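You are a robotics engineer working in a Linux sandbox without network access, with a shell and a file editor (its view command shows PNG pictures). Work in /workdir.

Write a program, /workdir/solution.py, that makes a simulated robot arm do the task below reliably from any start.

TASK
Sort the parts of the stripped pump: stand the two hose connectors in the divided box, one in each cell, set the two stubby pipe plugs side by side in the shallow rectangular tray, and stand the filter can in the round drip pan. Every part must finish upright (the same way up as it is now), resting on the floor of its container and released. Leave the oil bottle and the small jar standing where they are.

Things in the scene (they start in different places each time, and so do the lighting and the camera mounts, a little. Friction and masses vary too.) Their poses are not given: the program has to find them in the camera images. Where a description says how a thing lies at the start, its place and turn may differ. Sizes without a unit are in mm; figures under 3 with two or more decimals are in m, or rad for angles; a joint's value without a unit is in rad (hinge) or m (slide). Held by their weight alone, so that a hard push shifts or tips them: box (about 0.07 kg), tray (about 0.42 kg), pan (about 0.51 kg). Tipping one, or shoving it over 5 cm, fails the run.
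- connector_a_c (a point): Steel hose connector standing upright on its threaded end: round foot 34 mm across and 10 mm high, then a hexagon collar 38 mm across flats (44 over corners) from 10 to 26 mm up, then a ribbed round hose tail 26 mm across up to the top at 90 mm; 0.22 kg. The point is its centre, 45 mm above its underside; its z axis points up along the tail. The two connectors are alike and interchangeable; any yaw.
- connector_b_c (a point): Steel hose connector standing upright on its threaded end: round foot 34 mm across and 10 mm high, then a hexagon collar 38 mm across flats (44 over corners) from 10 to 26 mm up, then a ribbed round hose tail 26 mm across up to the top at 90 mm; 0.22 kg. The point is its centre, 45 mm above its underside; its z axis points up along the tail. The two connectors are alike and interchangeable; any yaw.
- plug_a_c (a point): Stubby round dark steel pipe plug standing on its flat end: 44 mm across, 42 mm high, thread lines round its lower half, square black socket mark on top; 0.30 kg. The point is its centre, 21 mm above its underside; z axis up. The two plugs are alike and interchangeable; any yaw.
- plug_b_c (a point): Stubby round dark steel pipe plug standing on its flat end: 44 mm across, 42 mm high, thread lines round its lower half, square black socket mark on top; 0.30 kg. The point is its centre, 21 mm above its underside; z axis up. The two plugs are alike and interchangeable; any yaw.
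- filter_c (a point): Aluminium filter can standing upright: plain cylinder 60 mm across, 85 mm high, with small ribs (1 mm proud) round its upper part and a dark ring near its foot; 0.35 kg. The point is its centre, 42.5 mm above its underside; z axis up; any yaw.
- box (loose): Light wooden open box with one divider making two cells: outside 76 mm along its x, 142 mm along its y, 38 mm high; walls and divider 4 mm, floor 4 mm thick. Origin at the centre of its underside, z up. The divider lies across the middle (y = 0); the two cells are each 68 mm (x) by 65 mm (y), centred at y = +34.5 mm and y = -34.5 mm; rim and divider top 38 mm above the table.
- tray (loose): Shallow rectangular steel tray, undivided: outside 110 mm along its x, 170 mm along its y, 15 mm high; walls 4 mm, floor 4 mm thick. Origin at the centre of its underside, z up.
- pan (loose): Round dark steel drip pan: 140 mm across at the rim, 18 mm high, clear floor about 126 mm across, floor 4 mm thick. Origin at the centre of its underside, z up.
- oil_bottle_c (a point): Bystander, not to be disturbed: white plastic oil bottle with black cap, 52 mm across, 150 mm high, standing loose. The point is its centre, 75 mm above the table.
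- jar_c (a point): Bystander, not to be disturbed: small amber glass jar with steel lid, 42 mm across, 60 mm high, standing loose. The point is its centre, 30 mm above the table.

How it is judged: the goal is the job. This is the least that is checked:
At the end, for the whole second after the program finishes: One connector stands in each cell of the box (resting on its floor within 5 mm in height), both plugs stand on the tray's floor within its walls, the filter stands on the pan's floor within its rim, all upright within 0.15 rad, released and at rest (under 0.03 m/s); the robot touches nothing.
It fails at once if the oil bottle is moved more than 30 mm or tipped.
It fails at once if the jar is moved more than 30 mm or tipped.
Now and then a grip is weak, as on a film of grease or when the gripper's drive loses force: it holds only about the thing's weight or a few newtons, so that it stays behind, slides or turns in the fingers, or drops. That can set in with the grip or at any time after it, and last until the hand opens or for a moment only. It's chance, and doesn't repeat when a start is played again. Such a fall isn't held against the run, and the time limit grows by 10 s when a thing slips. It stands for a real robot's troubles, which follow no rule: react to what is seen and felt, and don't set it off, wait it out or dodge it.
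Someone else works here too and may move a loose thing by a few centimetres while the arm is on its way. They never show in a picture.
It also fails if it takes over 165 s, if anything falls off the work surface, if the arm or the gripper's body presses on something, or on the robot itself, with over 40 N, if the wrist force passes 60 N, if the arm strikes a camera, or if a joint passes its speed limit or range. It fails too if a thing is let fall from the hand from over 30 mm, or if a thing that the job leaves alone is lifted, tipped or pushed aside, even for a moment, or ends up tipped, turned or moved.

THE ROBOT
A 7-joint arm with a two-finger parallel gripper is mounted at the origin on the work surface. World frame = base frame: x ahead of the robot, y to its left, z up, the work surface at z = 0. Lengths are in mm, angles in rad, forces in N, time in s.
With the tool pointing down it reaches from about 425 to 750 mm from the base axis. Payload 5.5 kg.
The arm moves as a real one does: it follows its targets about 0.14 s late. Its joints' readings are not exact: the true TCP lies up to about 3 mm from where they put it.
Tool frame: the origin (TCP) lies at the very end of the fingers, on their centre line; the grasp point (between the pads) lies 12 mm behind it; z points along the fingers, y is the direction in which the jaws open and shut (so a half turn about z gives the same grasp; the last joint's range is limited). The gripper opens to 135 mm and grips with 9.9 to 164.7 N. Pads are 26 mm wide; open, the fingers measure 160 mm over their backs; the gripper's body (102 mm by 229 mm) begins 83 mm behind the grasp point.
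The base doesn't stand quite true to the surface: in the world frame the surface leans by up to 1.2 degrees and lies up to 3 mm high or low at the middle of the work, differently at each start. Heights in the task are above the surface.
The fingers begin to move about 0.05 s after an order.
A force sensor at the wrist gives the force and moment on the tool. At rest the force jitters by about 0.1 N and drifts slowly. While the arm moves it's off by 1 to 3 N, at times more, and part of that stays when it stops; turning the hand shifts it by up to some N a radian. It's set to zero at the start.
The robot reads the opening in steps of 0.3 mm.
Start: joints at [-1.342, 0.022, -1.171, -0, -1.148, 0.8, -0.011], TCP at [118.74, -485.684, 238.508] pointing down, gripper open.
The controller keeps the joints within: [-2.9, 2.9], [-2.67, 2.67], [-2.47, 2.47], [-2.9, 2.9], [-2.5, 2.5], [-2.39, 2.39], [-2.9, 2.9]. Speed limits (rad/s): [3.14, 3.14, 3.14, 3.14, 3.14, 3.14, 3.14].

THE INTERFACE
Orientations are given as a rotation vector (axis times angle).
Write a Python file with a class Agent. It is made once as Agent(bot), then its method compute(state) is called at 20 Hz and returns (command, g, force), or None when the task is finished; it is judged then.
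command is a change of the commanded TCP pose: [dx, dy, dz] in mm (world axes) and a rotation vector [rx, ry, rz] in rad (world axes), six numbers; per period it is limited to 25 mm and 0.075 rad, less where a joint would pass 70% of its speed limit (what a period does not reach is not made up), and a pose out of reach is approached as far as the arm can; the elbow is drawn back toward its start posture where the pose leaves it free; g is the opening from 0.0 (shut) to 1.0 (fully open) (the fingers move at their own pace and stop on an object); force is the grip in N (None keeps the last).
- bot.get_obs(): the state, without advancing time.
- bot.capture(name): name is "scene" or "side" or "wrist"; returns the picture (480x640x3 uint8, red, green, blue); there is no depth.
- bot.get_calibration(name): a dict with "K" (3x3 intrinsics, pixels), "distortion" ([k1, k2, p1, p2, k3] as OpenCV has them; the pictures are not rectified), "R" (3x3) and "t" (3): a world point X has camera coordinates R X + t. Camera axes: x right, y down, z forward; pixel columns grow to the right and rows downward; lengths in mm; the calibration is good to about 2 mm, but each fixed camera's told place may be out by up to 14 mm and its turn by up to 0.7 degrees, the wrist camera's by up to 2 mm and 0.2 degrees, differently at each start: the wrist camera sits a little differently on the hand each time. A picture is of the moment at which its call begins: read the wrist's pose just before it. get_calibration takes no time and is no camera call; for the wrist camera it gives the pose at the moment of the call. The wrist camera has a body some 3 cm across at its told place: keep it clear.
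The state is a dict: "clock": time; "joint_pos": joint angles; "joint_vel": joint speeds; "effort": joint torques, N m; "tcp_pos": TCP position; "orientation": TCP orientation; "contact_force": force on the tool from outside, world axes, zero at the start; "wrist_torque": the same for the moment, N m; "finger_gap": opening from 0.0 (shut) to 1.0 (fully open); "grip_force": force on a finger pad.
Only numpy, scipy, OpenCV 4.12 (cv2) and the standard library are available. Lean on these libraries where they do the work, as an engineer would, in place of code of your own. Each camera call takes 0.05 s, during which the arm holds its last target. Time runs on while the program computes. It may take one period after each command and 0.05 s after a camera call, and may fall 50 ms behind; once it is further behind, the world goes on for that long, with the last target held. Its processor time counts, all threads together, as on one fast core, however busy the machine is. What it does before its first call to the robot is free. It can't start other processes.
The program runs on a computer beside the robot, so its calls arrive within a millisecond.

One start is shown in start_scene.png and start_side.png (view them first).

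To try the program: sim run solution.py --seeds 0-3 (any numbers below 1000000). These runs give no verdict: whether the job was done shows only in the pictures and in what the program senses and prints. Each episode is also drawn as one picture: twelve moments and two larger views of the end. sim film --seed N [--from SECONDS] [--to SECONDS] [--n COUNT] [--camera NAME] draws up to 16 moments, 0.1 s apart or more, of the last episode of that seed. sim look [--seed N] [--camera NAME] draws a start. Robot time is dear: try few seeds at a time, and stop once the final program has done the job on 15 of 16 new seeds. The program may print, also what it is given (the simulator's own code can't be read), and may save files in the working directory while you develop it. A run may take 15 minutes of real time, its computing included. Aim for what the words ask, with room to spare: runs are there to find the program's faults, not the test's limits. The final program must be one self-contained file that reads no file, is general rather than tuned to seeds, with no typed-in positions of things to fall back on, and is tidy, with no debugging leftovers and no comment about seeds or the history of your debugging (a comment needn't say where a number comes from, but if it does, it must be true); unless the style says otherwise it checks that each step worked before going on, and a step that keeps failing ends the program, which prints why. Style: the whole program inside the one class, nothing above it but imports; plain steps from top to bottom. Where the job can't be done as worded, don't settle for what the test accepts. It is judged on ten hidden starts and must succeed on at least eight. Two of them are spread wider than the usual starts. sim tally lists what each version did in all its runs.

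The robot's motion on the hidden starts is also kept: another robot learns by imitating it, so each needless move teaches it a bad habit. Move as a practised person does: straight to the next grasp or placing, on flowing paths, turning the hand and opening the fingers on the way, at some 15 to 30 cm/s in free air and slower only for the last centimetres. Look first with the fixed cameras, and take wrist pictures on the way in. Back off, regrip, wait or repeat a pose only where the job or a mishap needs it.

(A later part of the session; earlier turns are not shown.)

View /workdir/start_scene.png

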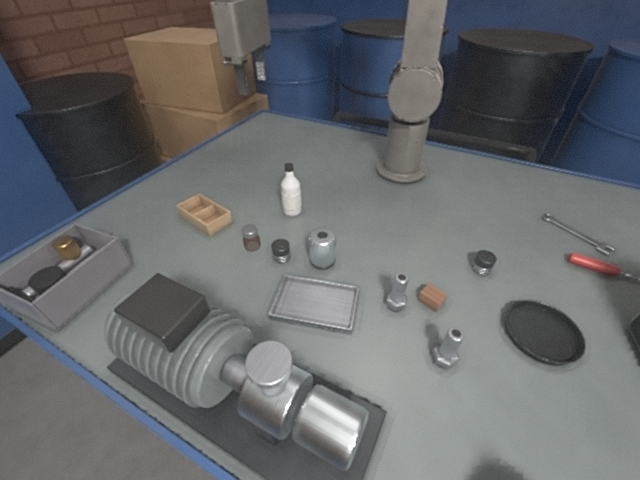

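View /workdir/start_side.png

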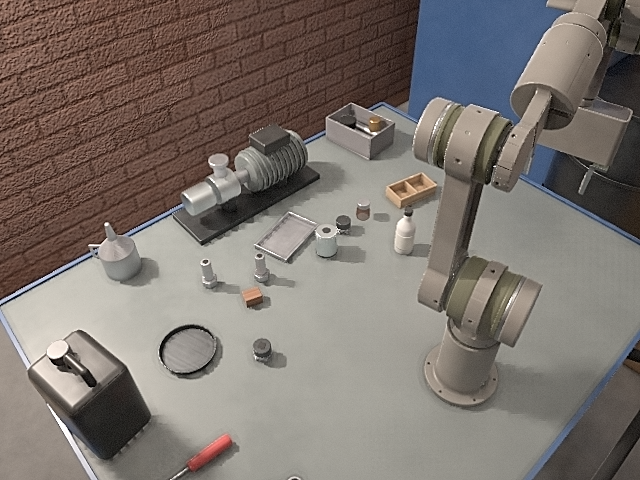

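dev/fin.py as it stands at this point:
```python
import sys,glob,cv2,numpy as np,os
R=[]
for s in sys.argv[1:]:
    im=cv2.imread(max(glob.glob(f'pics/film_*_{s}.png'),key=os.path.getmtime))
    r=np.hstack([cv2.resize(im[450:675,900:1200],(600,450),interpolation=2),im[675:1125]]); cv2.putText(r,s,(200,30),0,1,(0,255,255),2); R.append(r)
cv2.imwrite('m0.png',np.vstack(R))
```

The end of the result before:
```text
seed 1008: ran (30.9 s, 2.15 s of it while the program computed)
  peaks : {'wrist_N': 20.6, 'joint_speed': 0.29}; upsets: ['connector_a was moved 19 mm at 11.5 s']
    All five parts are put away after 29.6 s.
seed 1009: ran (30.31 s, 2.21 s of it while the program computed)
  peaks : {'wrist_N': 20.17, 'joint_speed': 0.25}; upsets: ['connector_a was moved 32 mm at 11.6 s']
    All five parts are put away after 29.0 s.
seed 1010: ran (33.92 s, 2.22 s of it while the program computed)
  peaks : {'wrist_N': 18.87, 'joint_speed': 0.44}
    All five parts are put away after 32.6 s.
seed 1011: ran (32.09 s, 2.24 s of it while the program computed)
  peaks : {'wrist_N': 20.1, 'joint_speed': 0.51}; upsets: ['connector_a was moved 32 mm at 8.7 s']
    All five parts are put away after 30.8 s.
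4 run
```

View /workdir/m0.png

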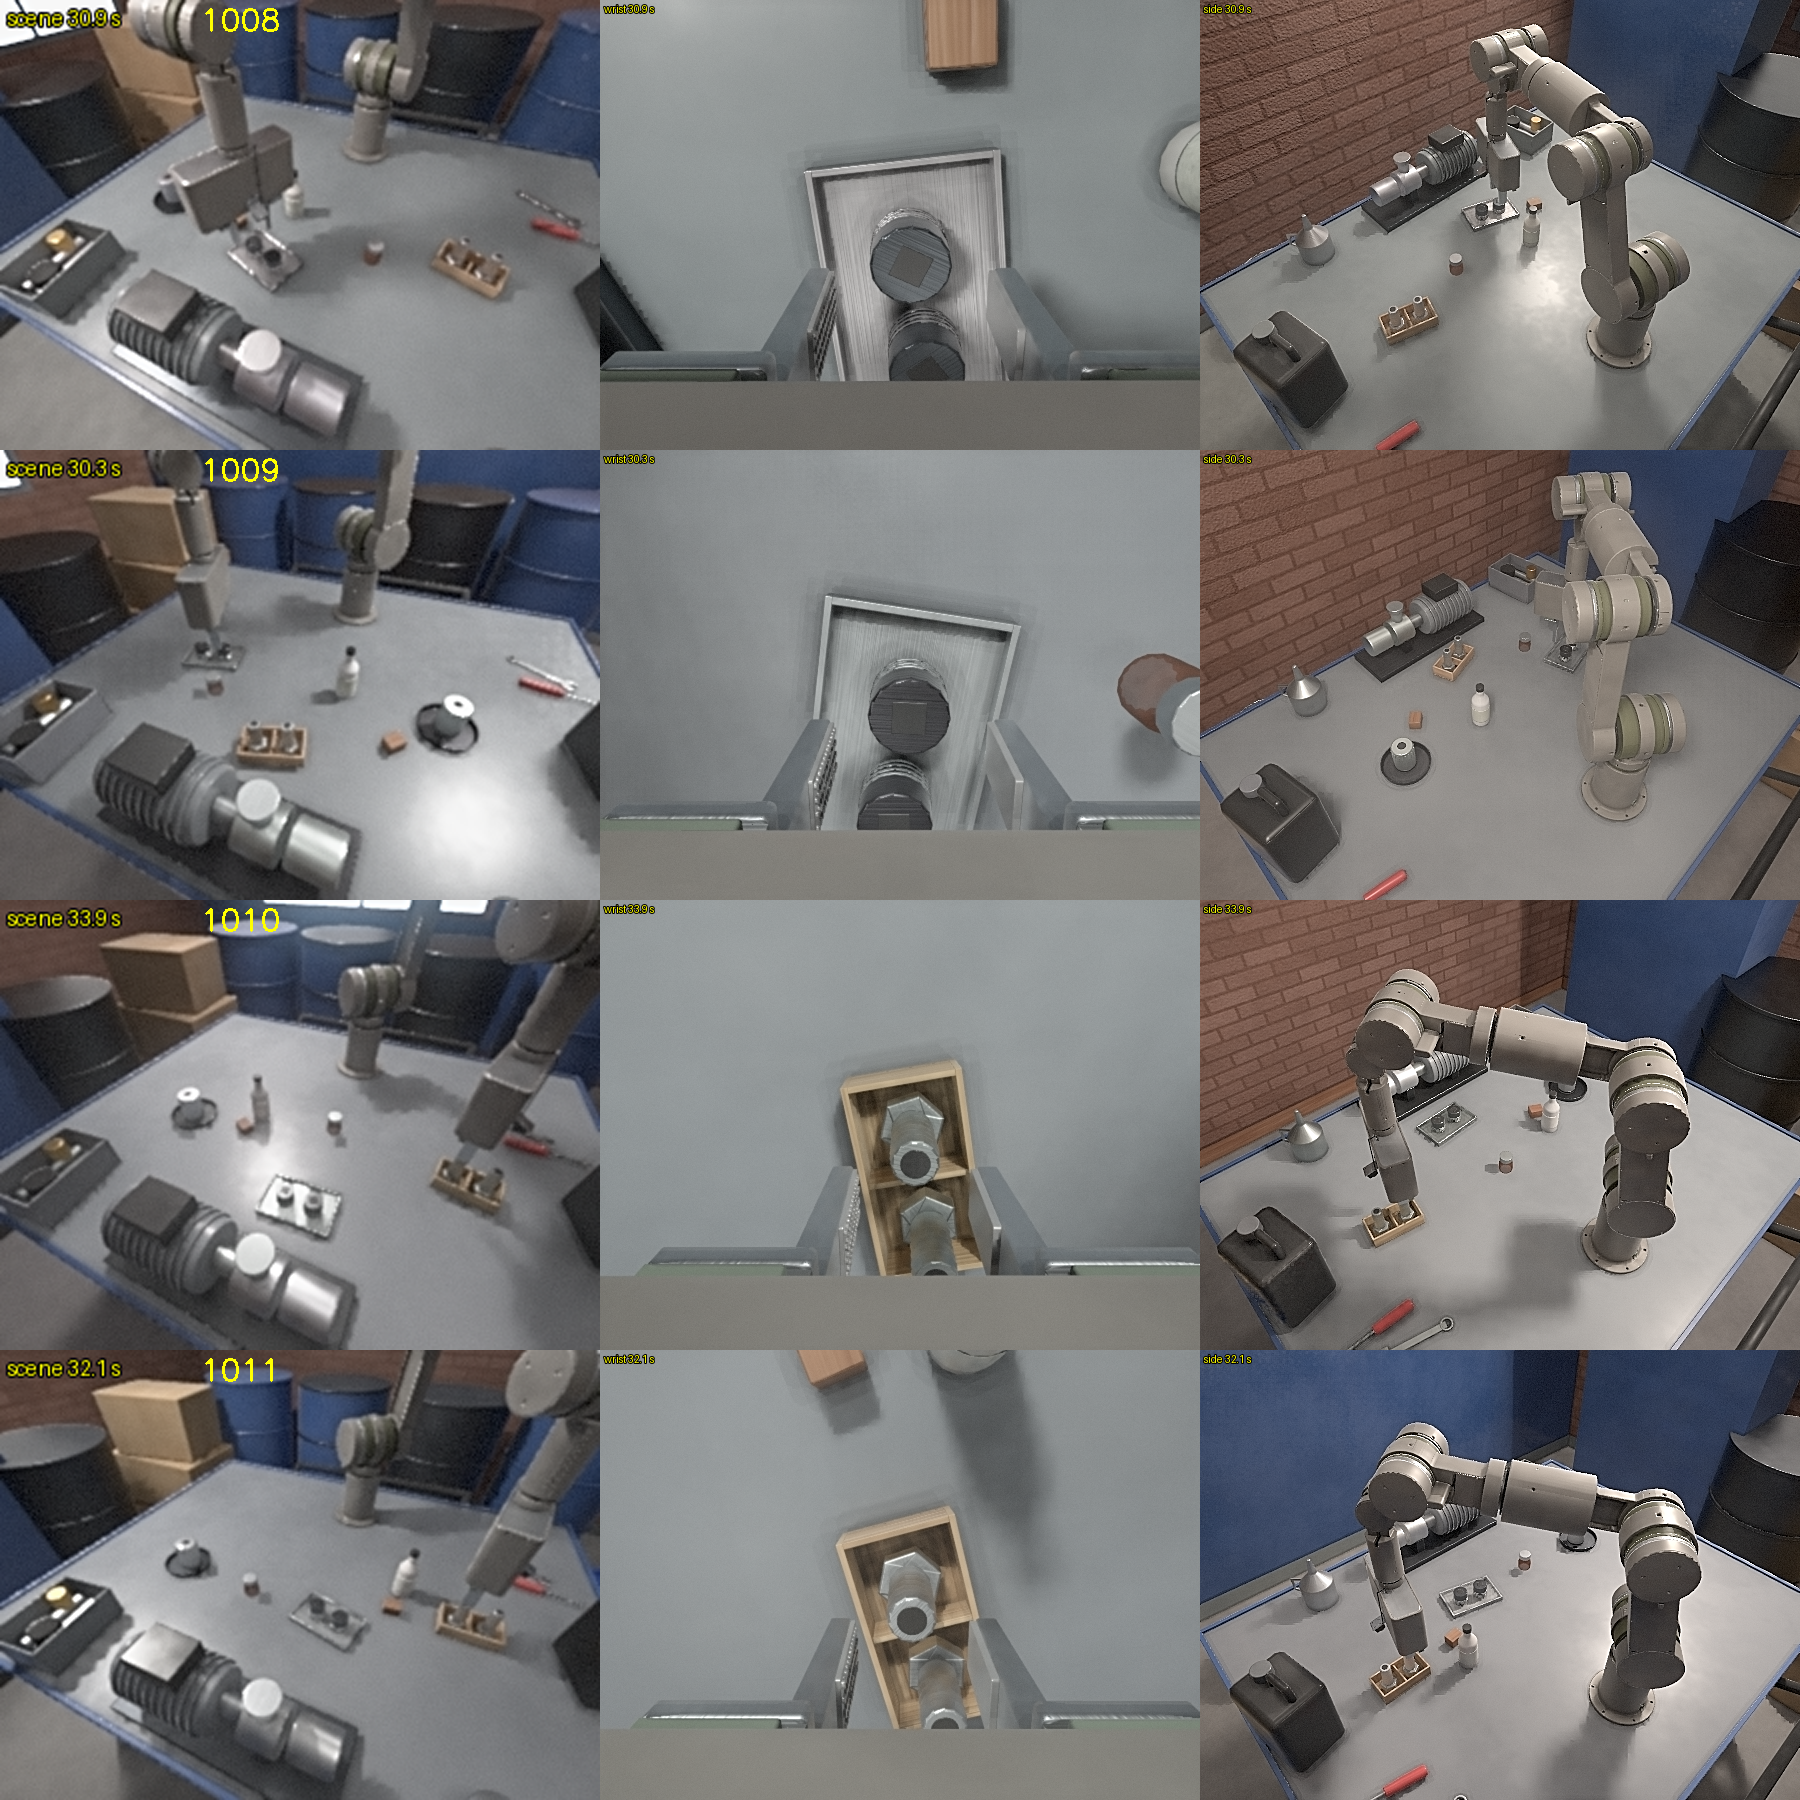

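```bash
cd /workdir && sim run solution.py --seeds 1012-1015 | grep -v "drawn\|printed:" | sed 's/(forces.*limit)//'; python3 dev/fin.py 1012 1013 1014 1015; cp $(ls -t pics/film_*_1008.png | head -1) m1.png; sim tally | tail -4
```

View /workdir/m0.png

View /workdir/m1.png

```text
seed 1012: ran (34.87 s, 2.27 s of it while the program computed)
  peaks : {'wrist_N': 17.01, 'joint_speed': 0.3}
    All five parts are put away after 33.6 s.
seed 1013: ran (33.07 s, 2.12 s of it while the program computed)
  peaks : {'wrist_N': 21.63, 'joint_speed': 0.25}; upsets: ['connector_a was moved 30 mm at 10.7 s']
    All five parts are put away after 31.8 s.
seed 1014: ran (33.3 s, 2.15 s of it while the program computed)
  peaks : {'wrist_N': 19.45, 'joint_speed': 0.28}
    All five parts are put away after 32.0 s.
seed 1015: ran (36.8 s, 2.3 s of it while the program computed)
  peaks : {'wrist_N': 20.19, 'joint_speed': 0.41}; upsets: ['connector_a was moved 29 mm at 4.3 s']
    24.7 s, plug: it slipped out of the fingers
    All five parts are put away after 35.5 s.
4 run
version 16, dev/wrapped.py: 3 runs, on seeds 24-26; peak wrist force 26 N, highest fall 35 mm, largest shift of a thing to be left alone 1 mm
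version 17, dev/wrapped.py: 3 runs, on seeds 27-29; peak wrist force 20 N, highest fall 84 mm, largest shift of a thing to be left alone 0 mm
version 18, dev/wrapped.py: 2 runs, on seeds 30-31; peak wrist force 20 N, highest fall 36 mm, largest shift of a thing to be left alone 0 mm
version 19, solution.py as it stands: 16 runs, on seeds 1000-1015; peak wrist force 31 N, highest fall 0 mm, largest shift of a thing to be left alone 1 mm
```

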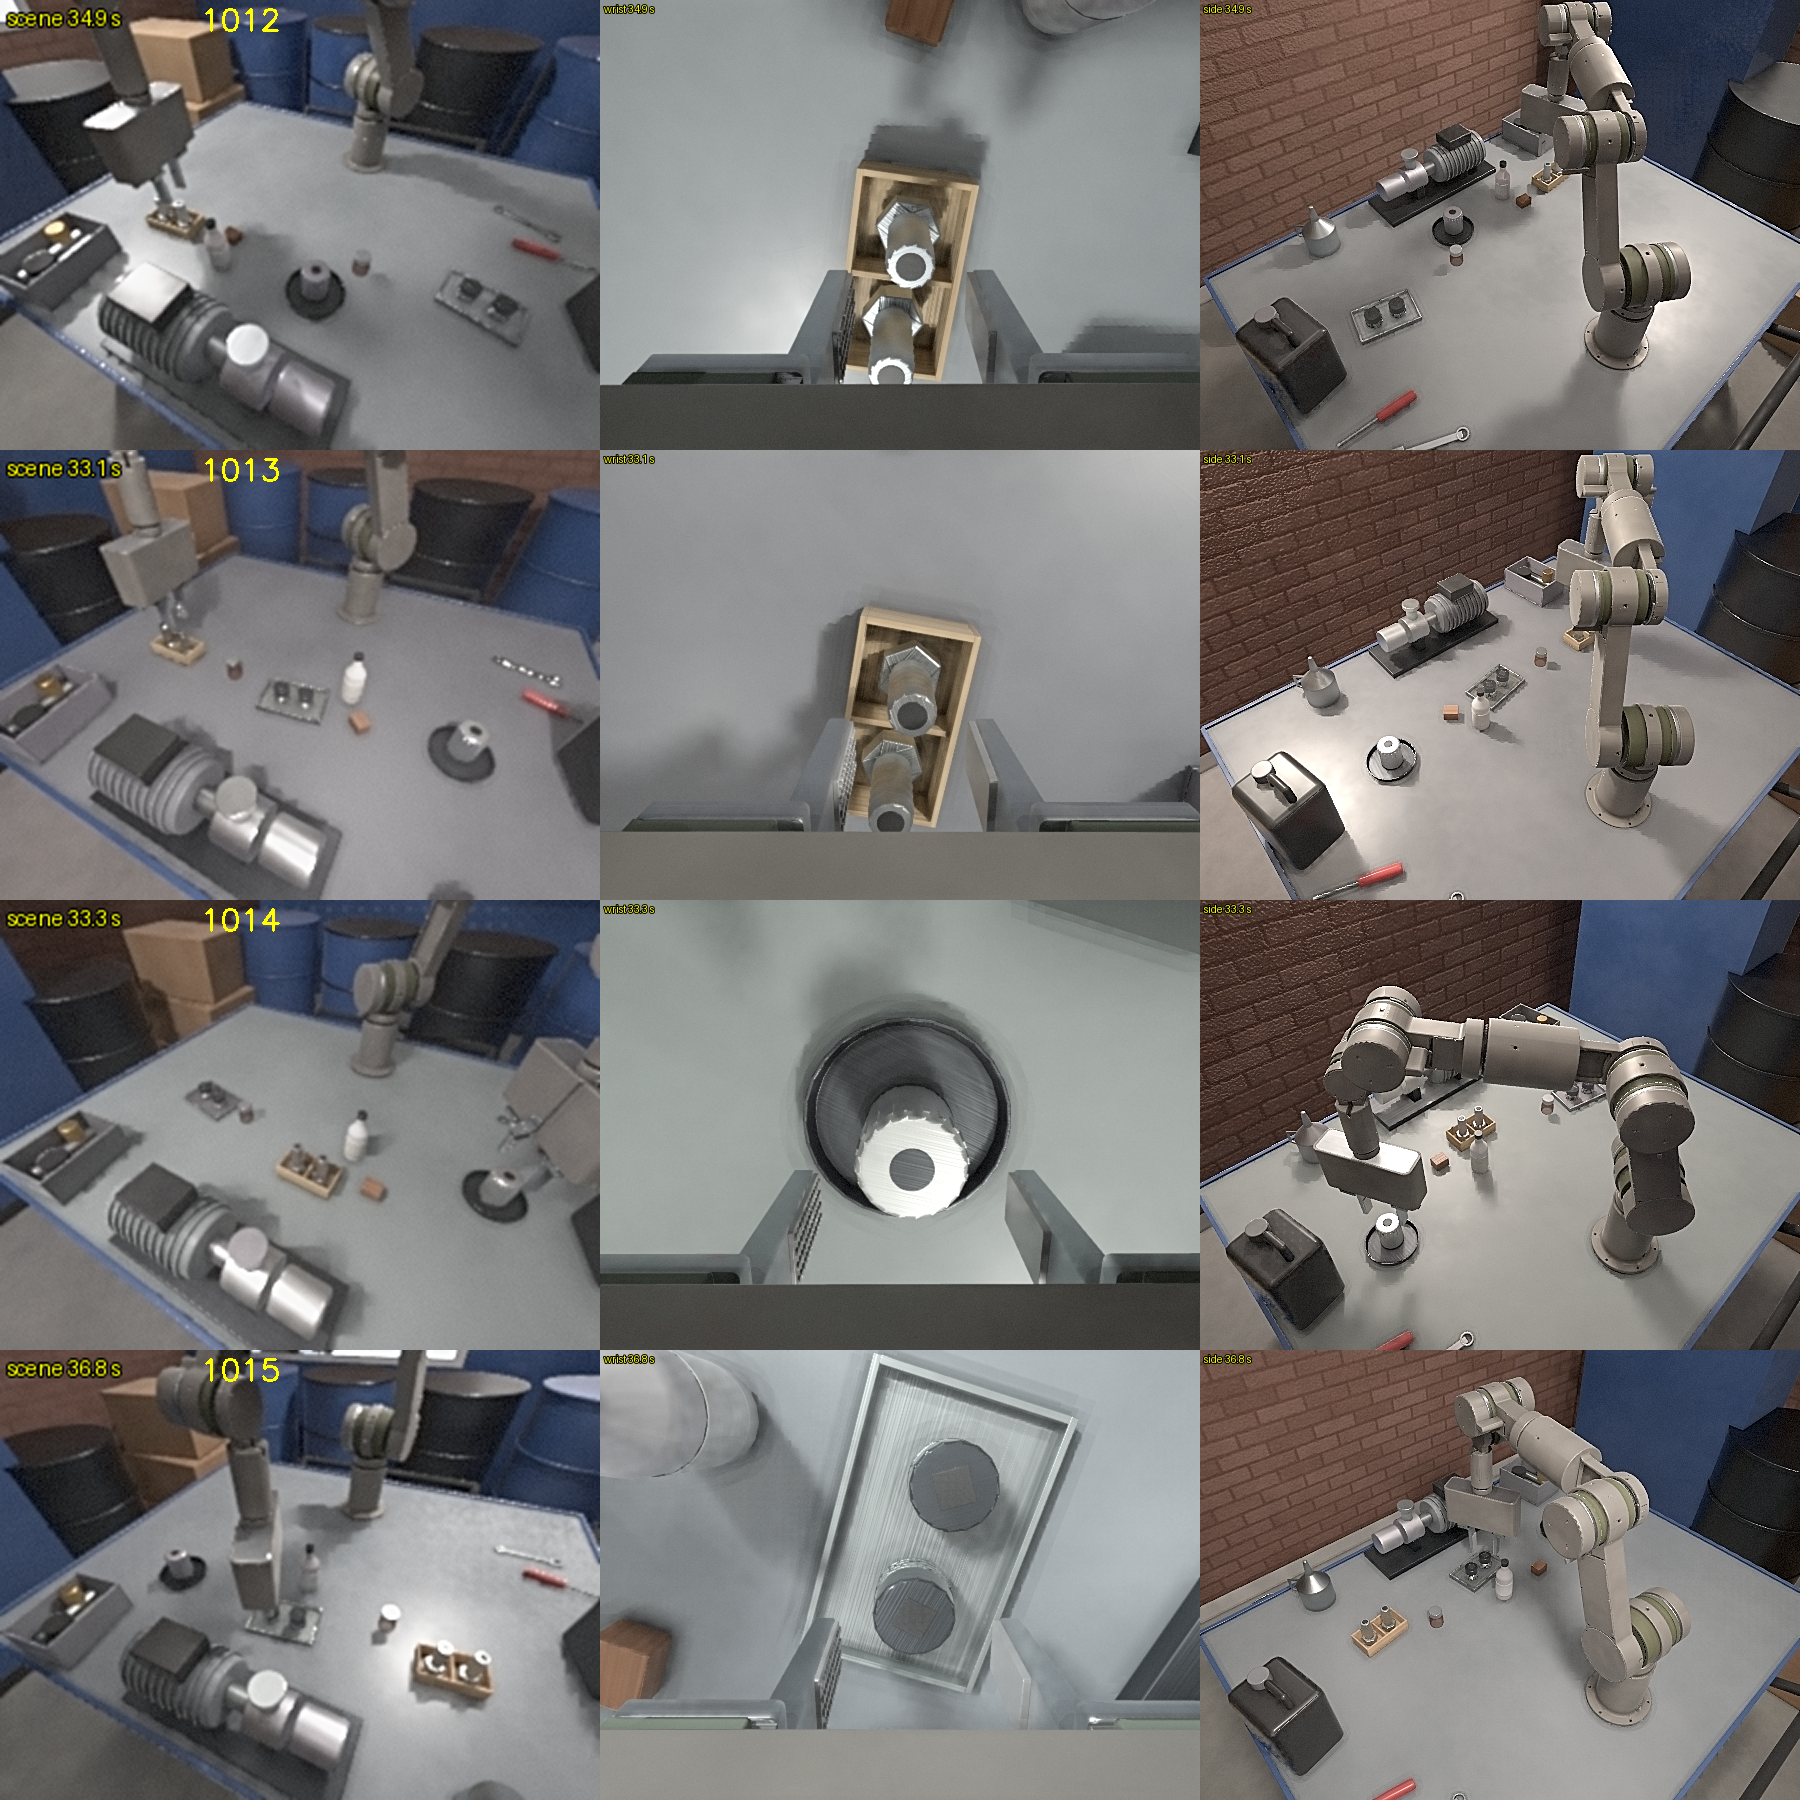

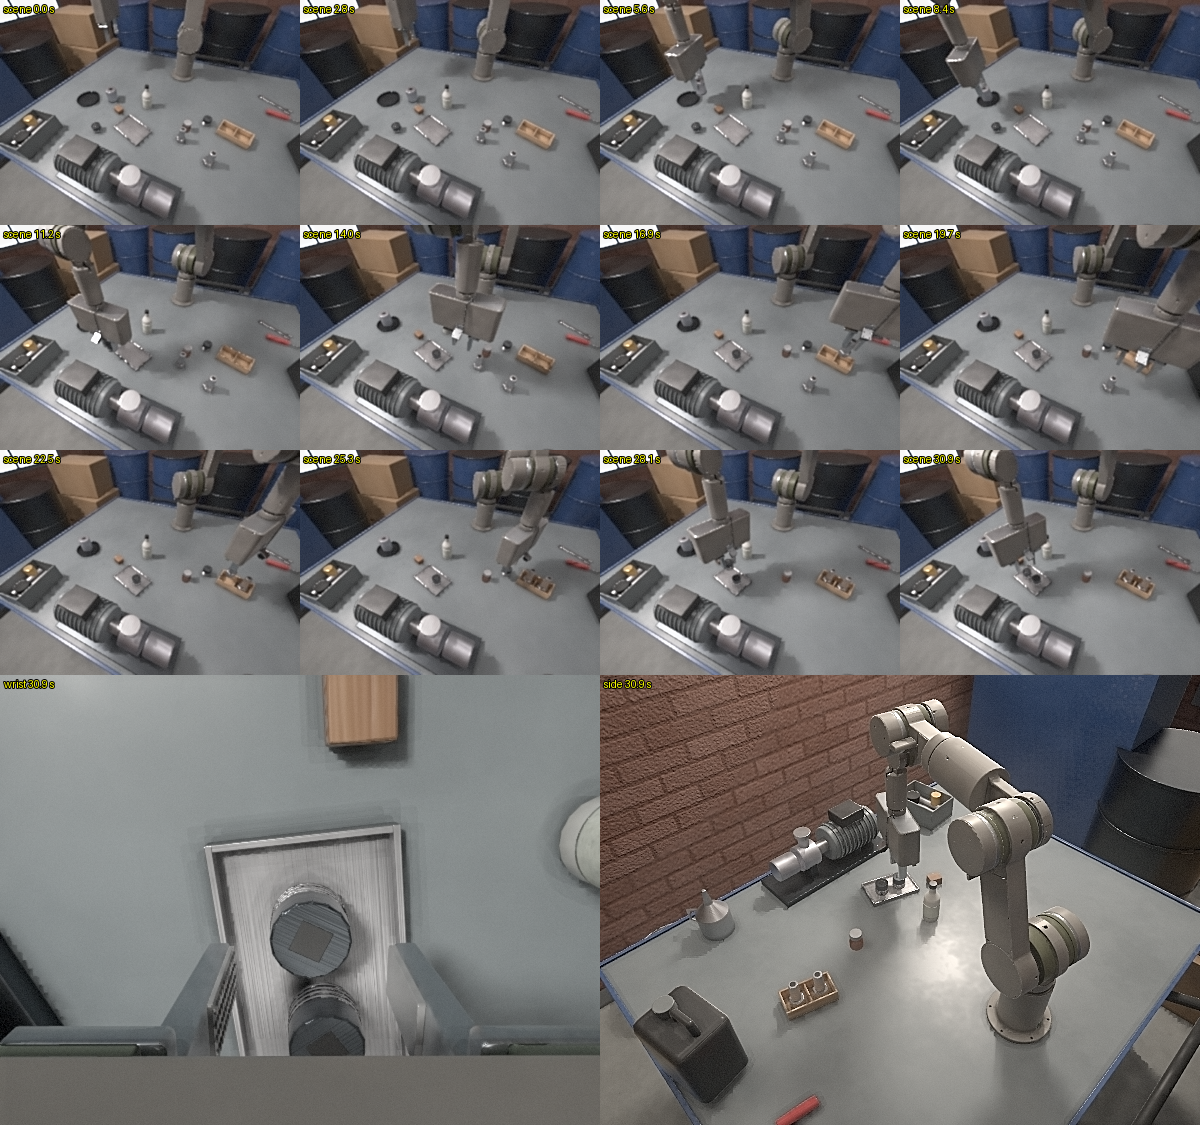

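```bash
cd /workdir && sim --help 2>&1 | head -30; sim tally --help 2>&1 | head; sim film --seed 1006 --from 0 --to 33.5 --n 2; sim look --seed 1006 --camera side; python3 -c "
import cv2,glob,os
for f in sorted(glob.glob('pics/*'),key=os.path.getmtime)[-2:]: print(f,cv2.imread(f).shape)"
```

```text
usage: sim [-h] {run,look,film,tally} ...

positional arguments:
  {run,look,film,tally}

options:
  -h, --help            show this help message and exit
usage: sim tally [-h] [program]

positional arguments:
  program

options:
  -h, --help  show this help message and exit
picture: /workdir/pics/part_2_1006.png
picture: /workdir/pics/look_8.png
pics/part_2_1006.png (450, 1200, 3)
pics/look_8.png (480, 640, 3)
```

```bash
cd /workdir && sim film --seed 1006 --from 0 --to 0.1 --n 1; python3 -c "
import cv2,glob,os
for f in sorted(glob.glob('pics/*'),key=os.path.getmtime)[-1:]: print(f,cv2.imread(f).shape)"
for s in $(seq 1000 1015); do sim film --seed $s --n 2 >/dev/null; done
python3 - <<'E'
import cv2,glob,os,numpy as np
I=[]
for s in range(1000,1016):
    im=cv2.imread(max(glob.glob(f'pics/part_*_{s}.png'),key=os.path.getmtime)).astype(np.float32)
    a,b=im[:,:600],im[:,600:]
    d=np.clip(128+2.5*(b-a),0,255); r=(0.75*d+0.25*b).astype('u1')[140:370,130:580]; r=cv2.resize(r,None,fx=1.4,fy=1.4,interpolation=2); cv2.putText(r,str(s),(5,25),0,.8,(0,255,255),2); I.append(r)
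I+=[I[0]*0]*2
cv2.imwrite('m.png',np.vstack([np.hstack(I[i:i+3]) for i in range(0,18,3)]))
E
```

View /workdir/m.png

```text
picture: /workdir/pics/part_3_1006.png
pics/part_3_1006.png (450, 1200, 3)
```

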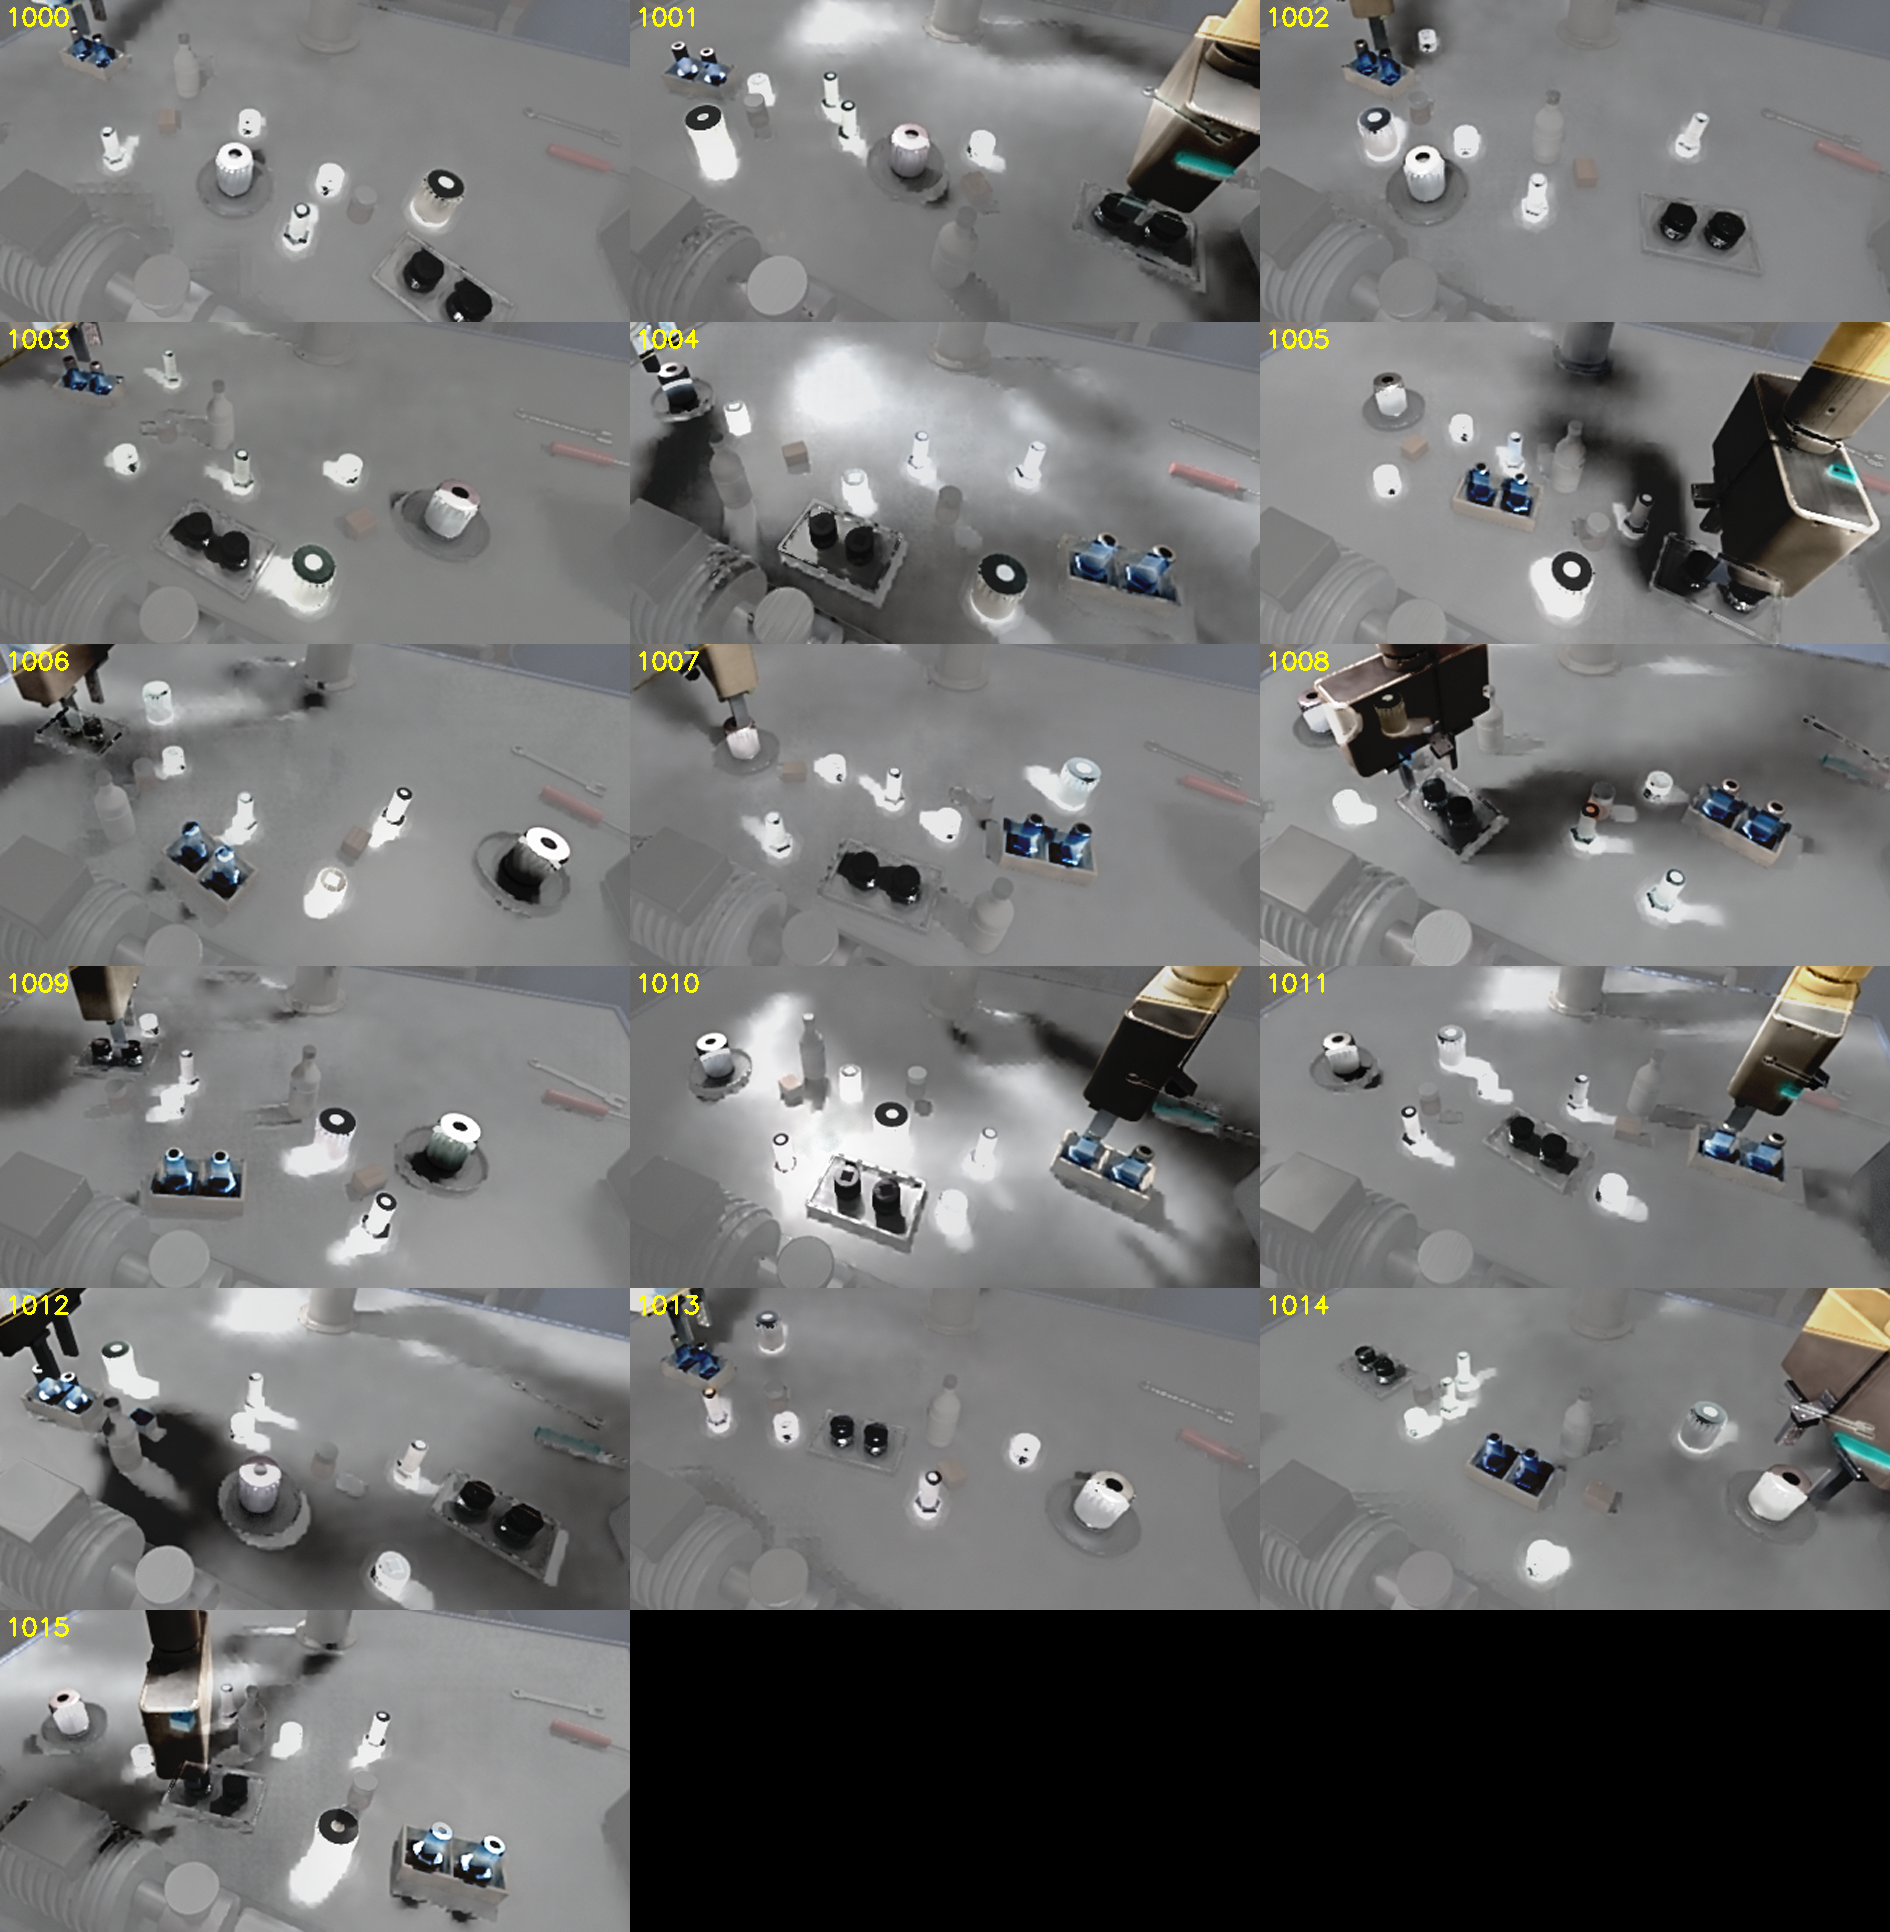

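```bash
cd /workdir && python3 - <<'E'
import subprocess,cv2,numpy as np
F=[]
for t in np.arange(0,36,3.0):
    p=subprocess.run(f'sim film --seed 1015 --from {t} --to {t+1.5} --n 2',shell=True,capture_output=True,text=True).stdout.split()[-1]
    im=cv2.imread(p)
    for k in (0,1):
        c=cv2.resize(im[130:290,600*k+230:600*k+390],None,fx=2,fy=2,interpolation=2); cv2.putText(c,str(t+1.5*k),(5,22),0,.7,(0,255,255),2); F.append(c)
cv2.imwrite('m.png',np.vstack([np.hstack(F[i:i+6]) for i in range(0,24,6)]))
E
```

View /workdir/m.png

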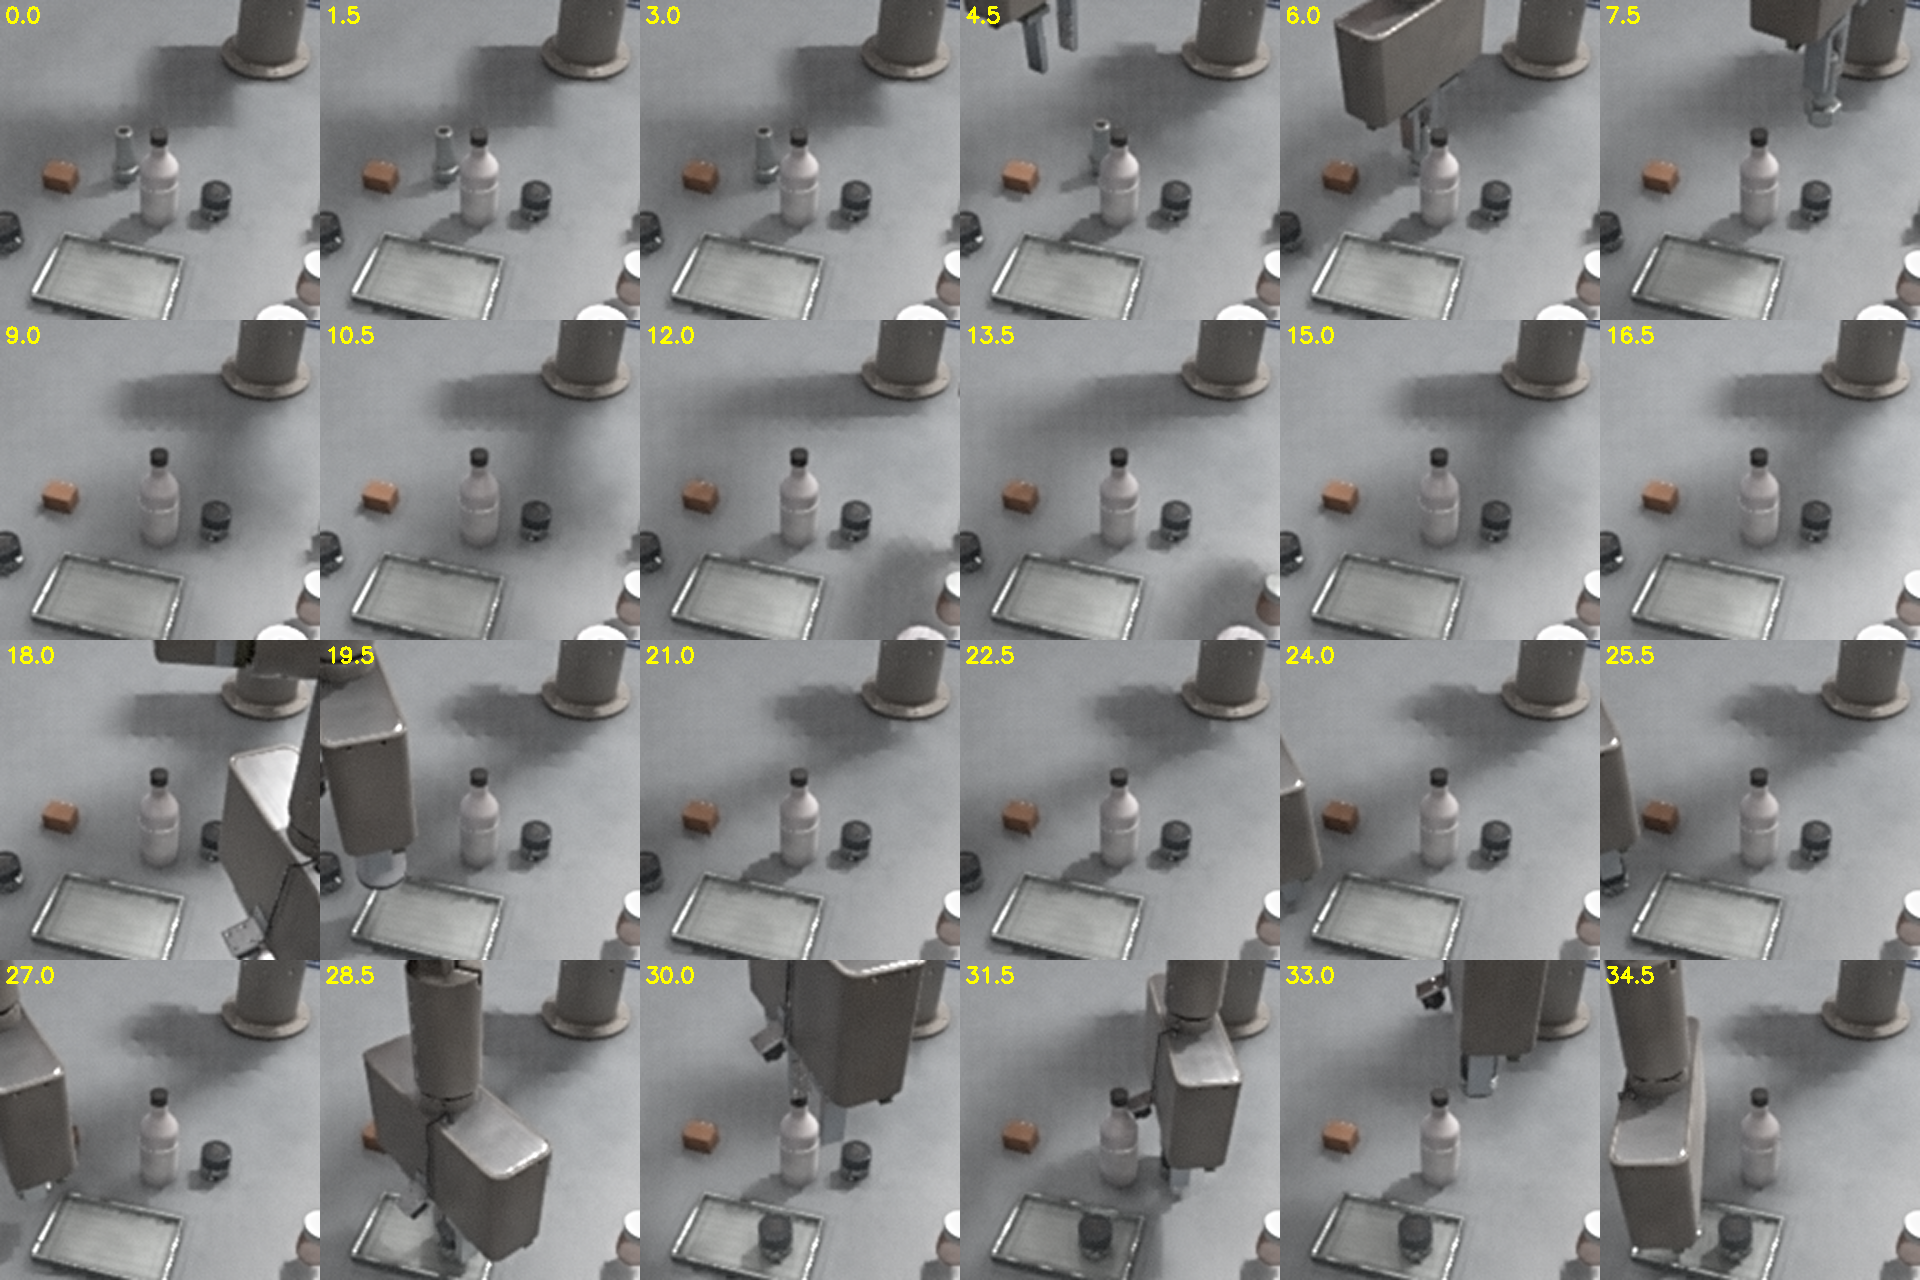

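```bash
cd /workdir && python3 - <<'E'
import subprocess,cv2,numpy as np
ref=None
for t in [0,5.4,5.8,6.2,6.6,7,12,22,27,29.6,30,30.4,30.8,31.2,31.6,32,32.4,32.8,33.2,34,35,36.4]:
    p=subprocess.run(f'sim film --seed 1015 --from {t} --to {t+.2} --n 2',shell=True,capture_output=True,text=True).stdout.split()[-1]
    im=cv2.imread(p,0).astype(np.float32); o=[]
    for k in (0,1):
        c=np.log(im[190:208,600*k+302:600*k+318]+10)
        if ref is None: ref=c
        try: cc,w=cv2.findTransformECC(ref,c,np.eye(2,3,dtype='f4'),cv2.MOTION_TRANSLATION,(3,50,1e-5),None,1); o.append((round(cc,2),w[:,2].round(2)))
        except Exception: o.append(None)
    print(t,*o)
E
```

```text
0 (1.0, array([0., 0.], dtype=float32)) (1.0, array([0., 0.], dtype=float32))
5.4 (0.91, array([ 0.  , -0.12], dtype=float32)) (0.89, array([ 0.  , -0.14], dtype=float32))
5.8 (0.91, array([ 0.06, -0.09], dtype=float32)) (0.85, array([ 0.09, -0.04], dtype=float32))
6.2 (0.84, array([ 0.11, -0.06], dtype=float32)) (0.9, array([-0.08, -0.04], dtype=float32))
6.6 (0.81, array([-0.11,  0.07], dtype=float32)) (0.78, array([ 0.14, -0.04], dtype=float32))
7 (0.84, array([ 0.12, -0.01], dtype=float32)) (0.84, array([ 0.15, -0.08], dtype=float32))
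12 None None
22 None (0.56, array([0.08, 0.24], dtype=float32))
27 None None
29.6 None None
30 None (0.73, array([-0.02,  0.18], dtype=float32))
30.4 None None
30.8 None (0.8, array([ 0.41, -0.26], dtype=float32))
31.2 None None
31.6 None None
32 (0.82, array([-0.09,  0.01], dtype=float32)) (0.74, array([ 1.14, -0.08], dtype=float32))
32.4 None (0.81, array([ 0.55, -0.17], dtype=float32))
32.8 None None
33.2 None None
34 None None
35 None None
36.4 None None
```

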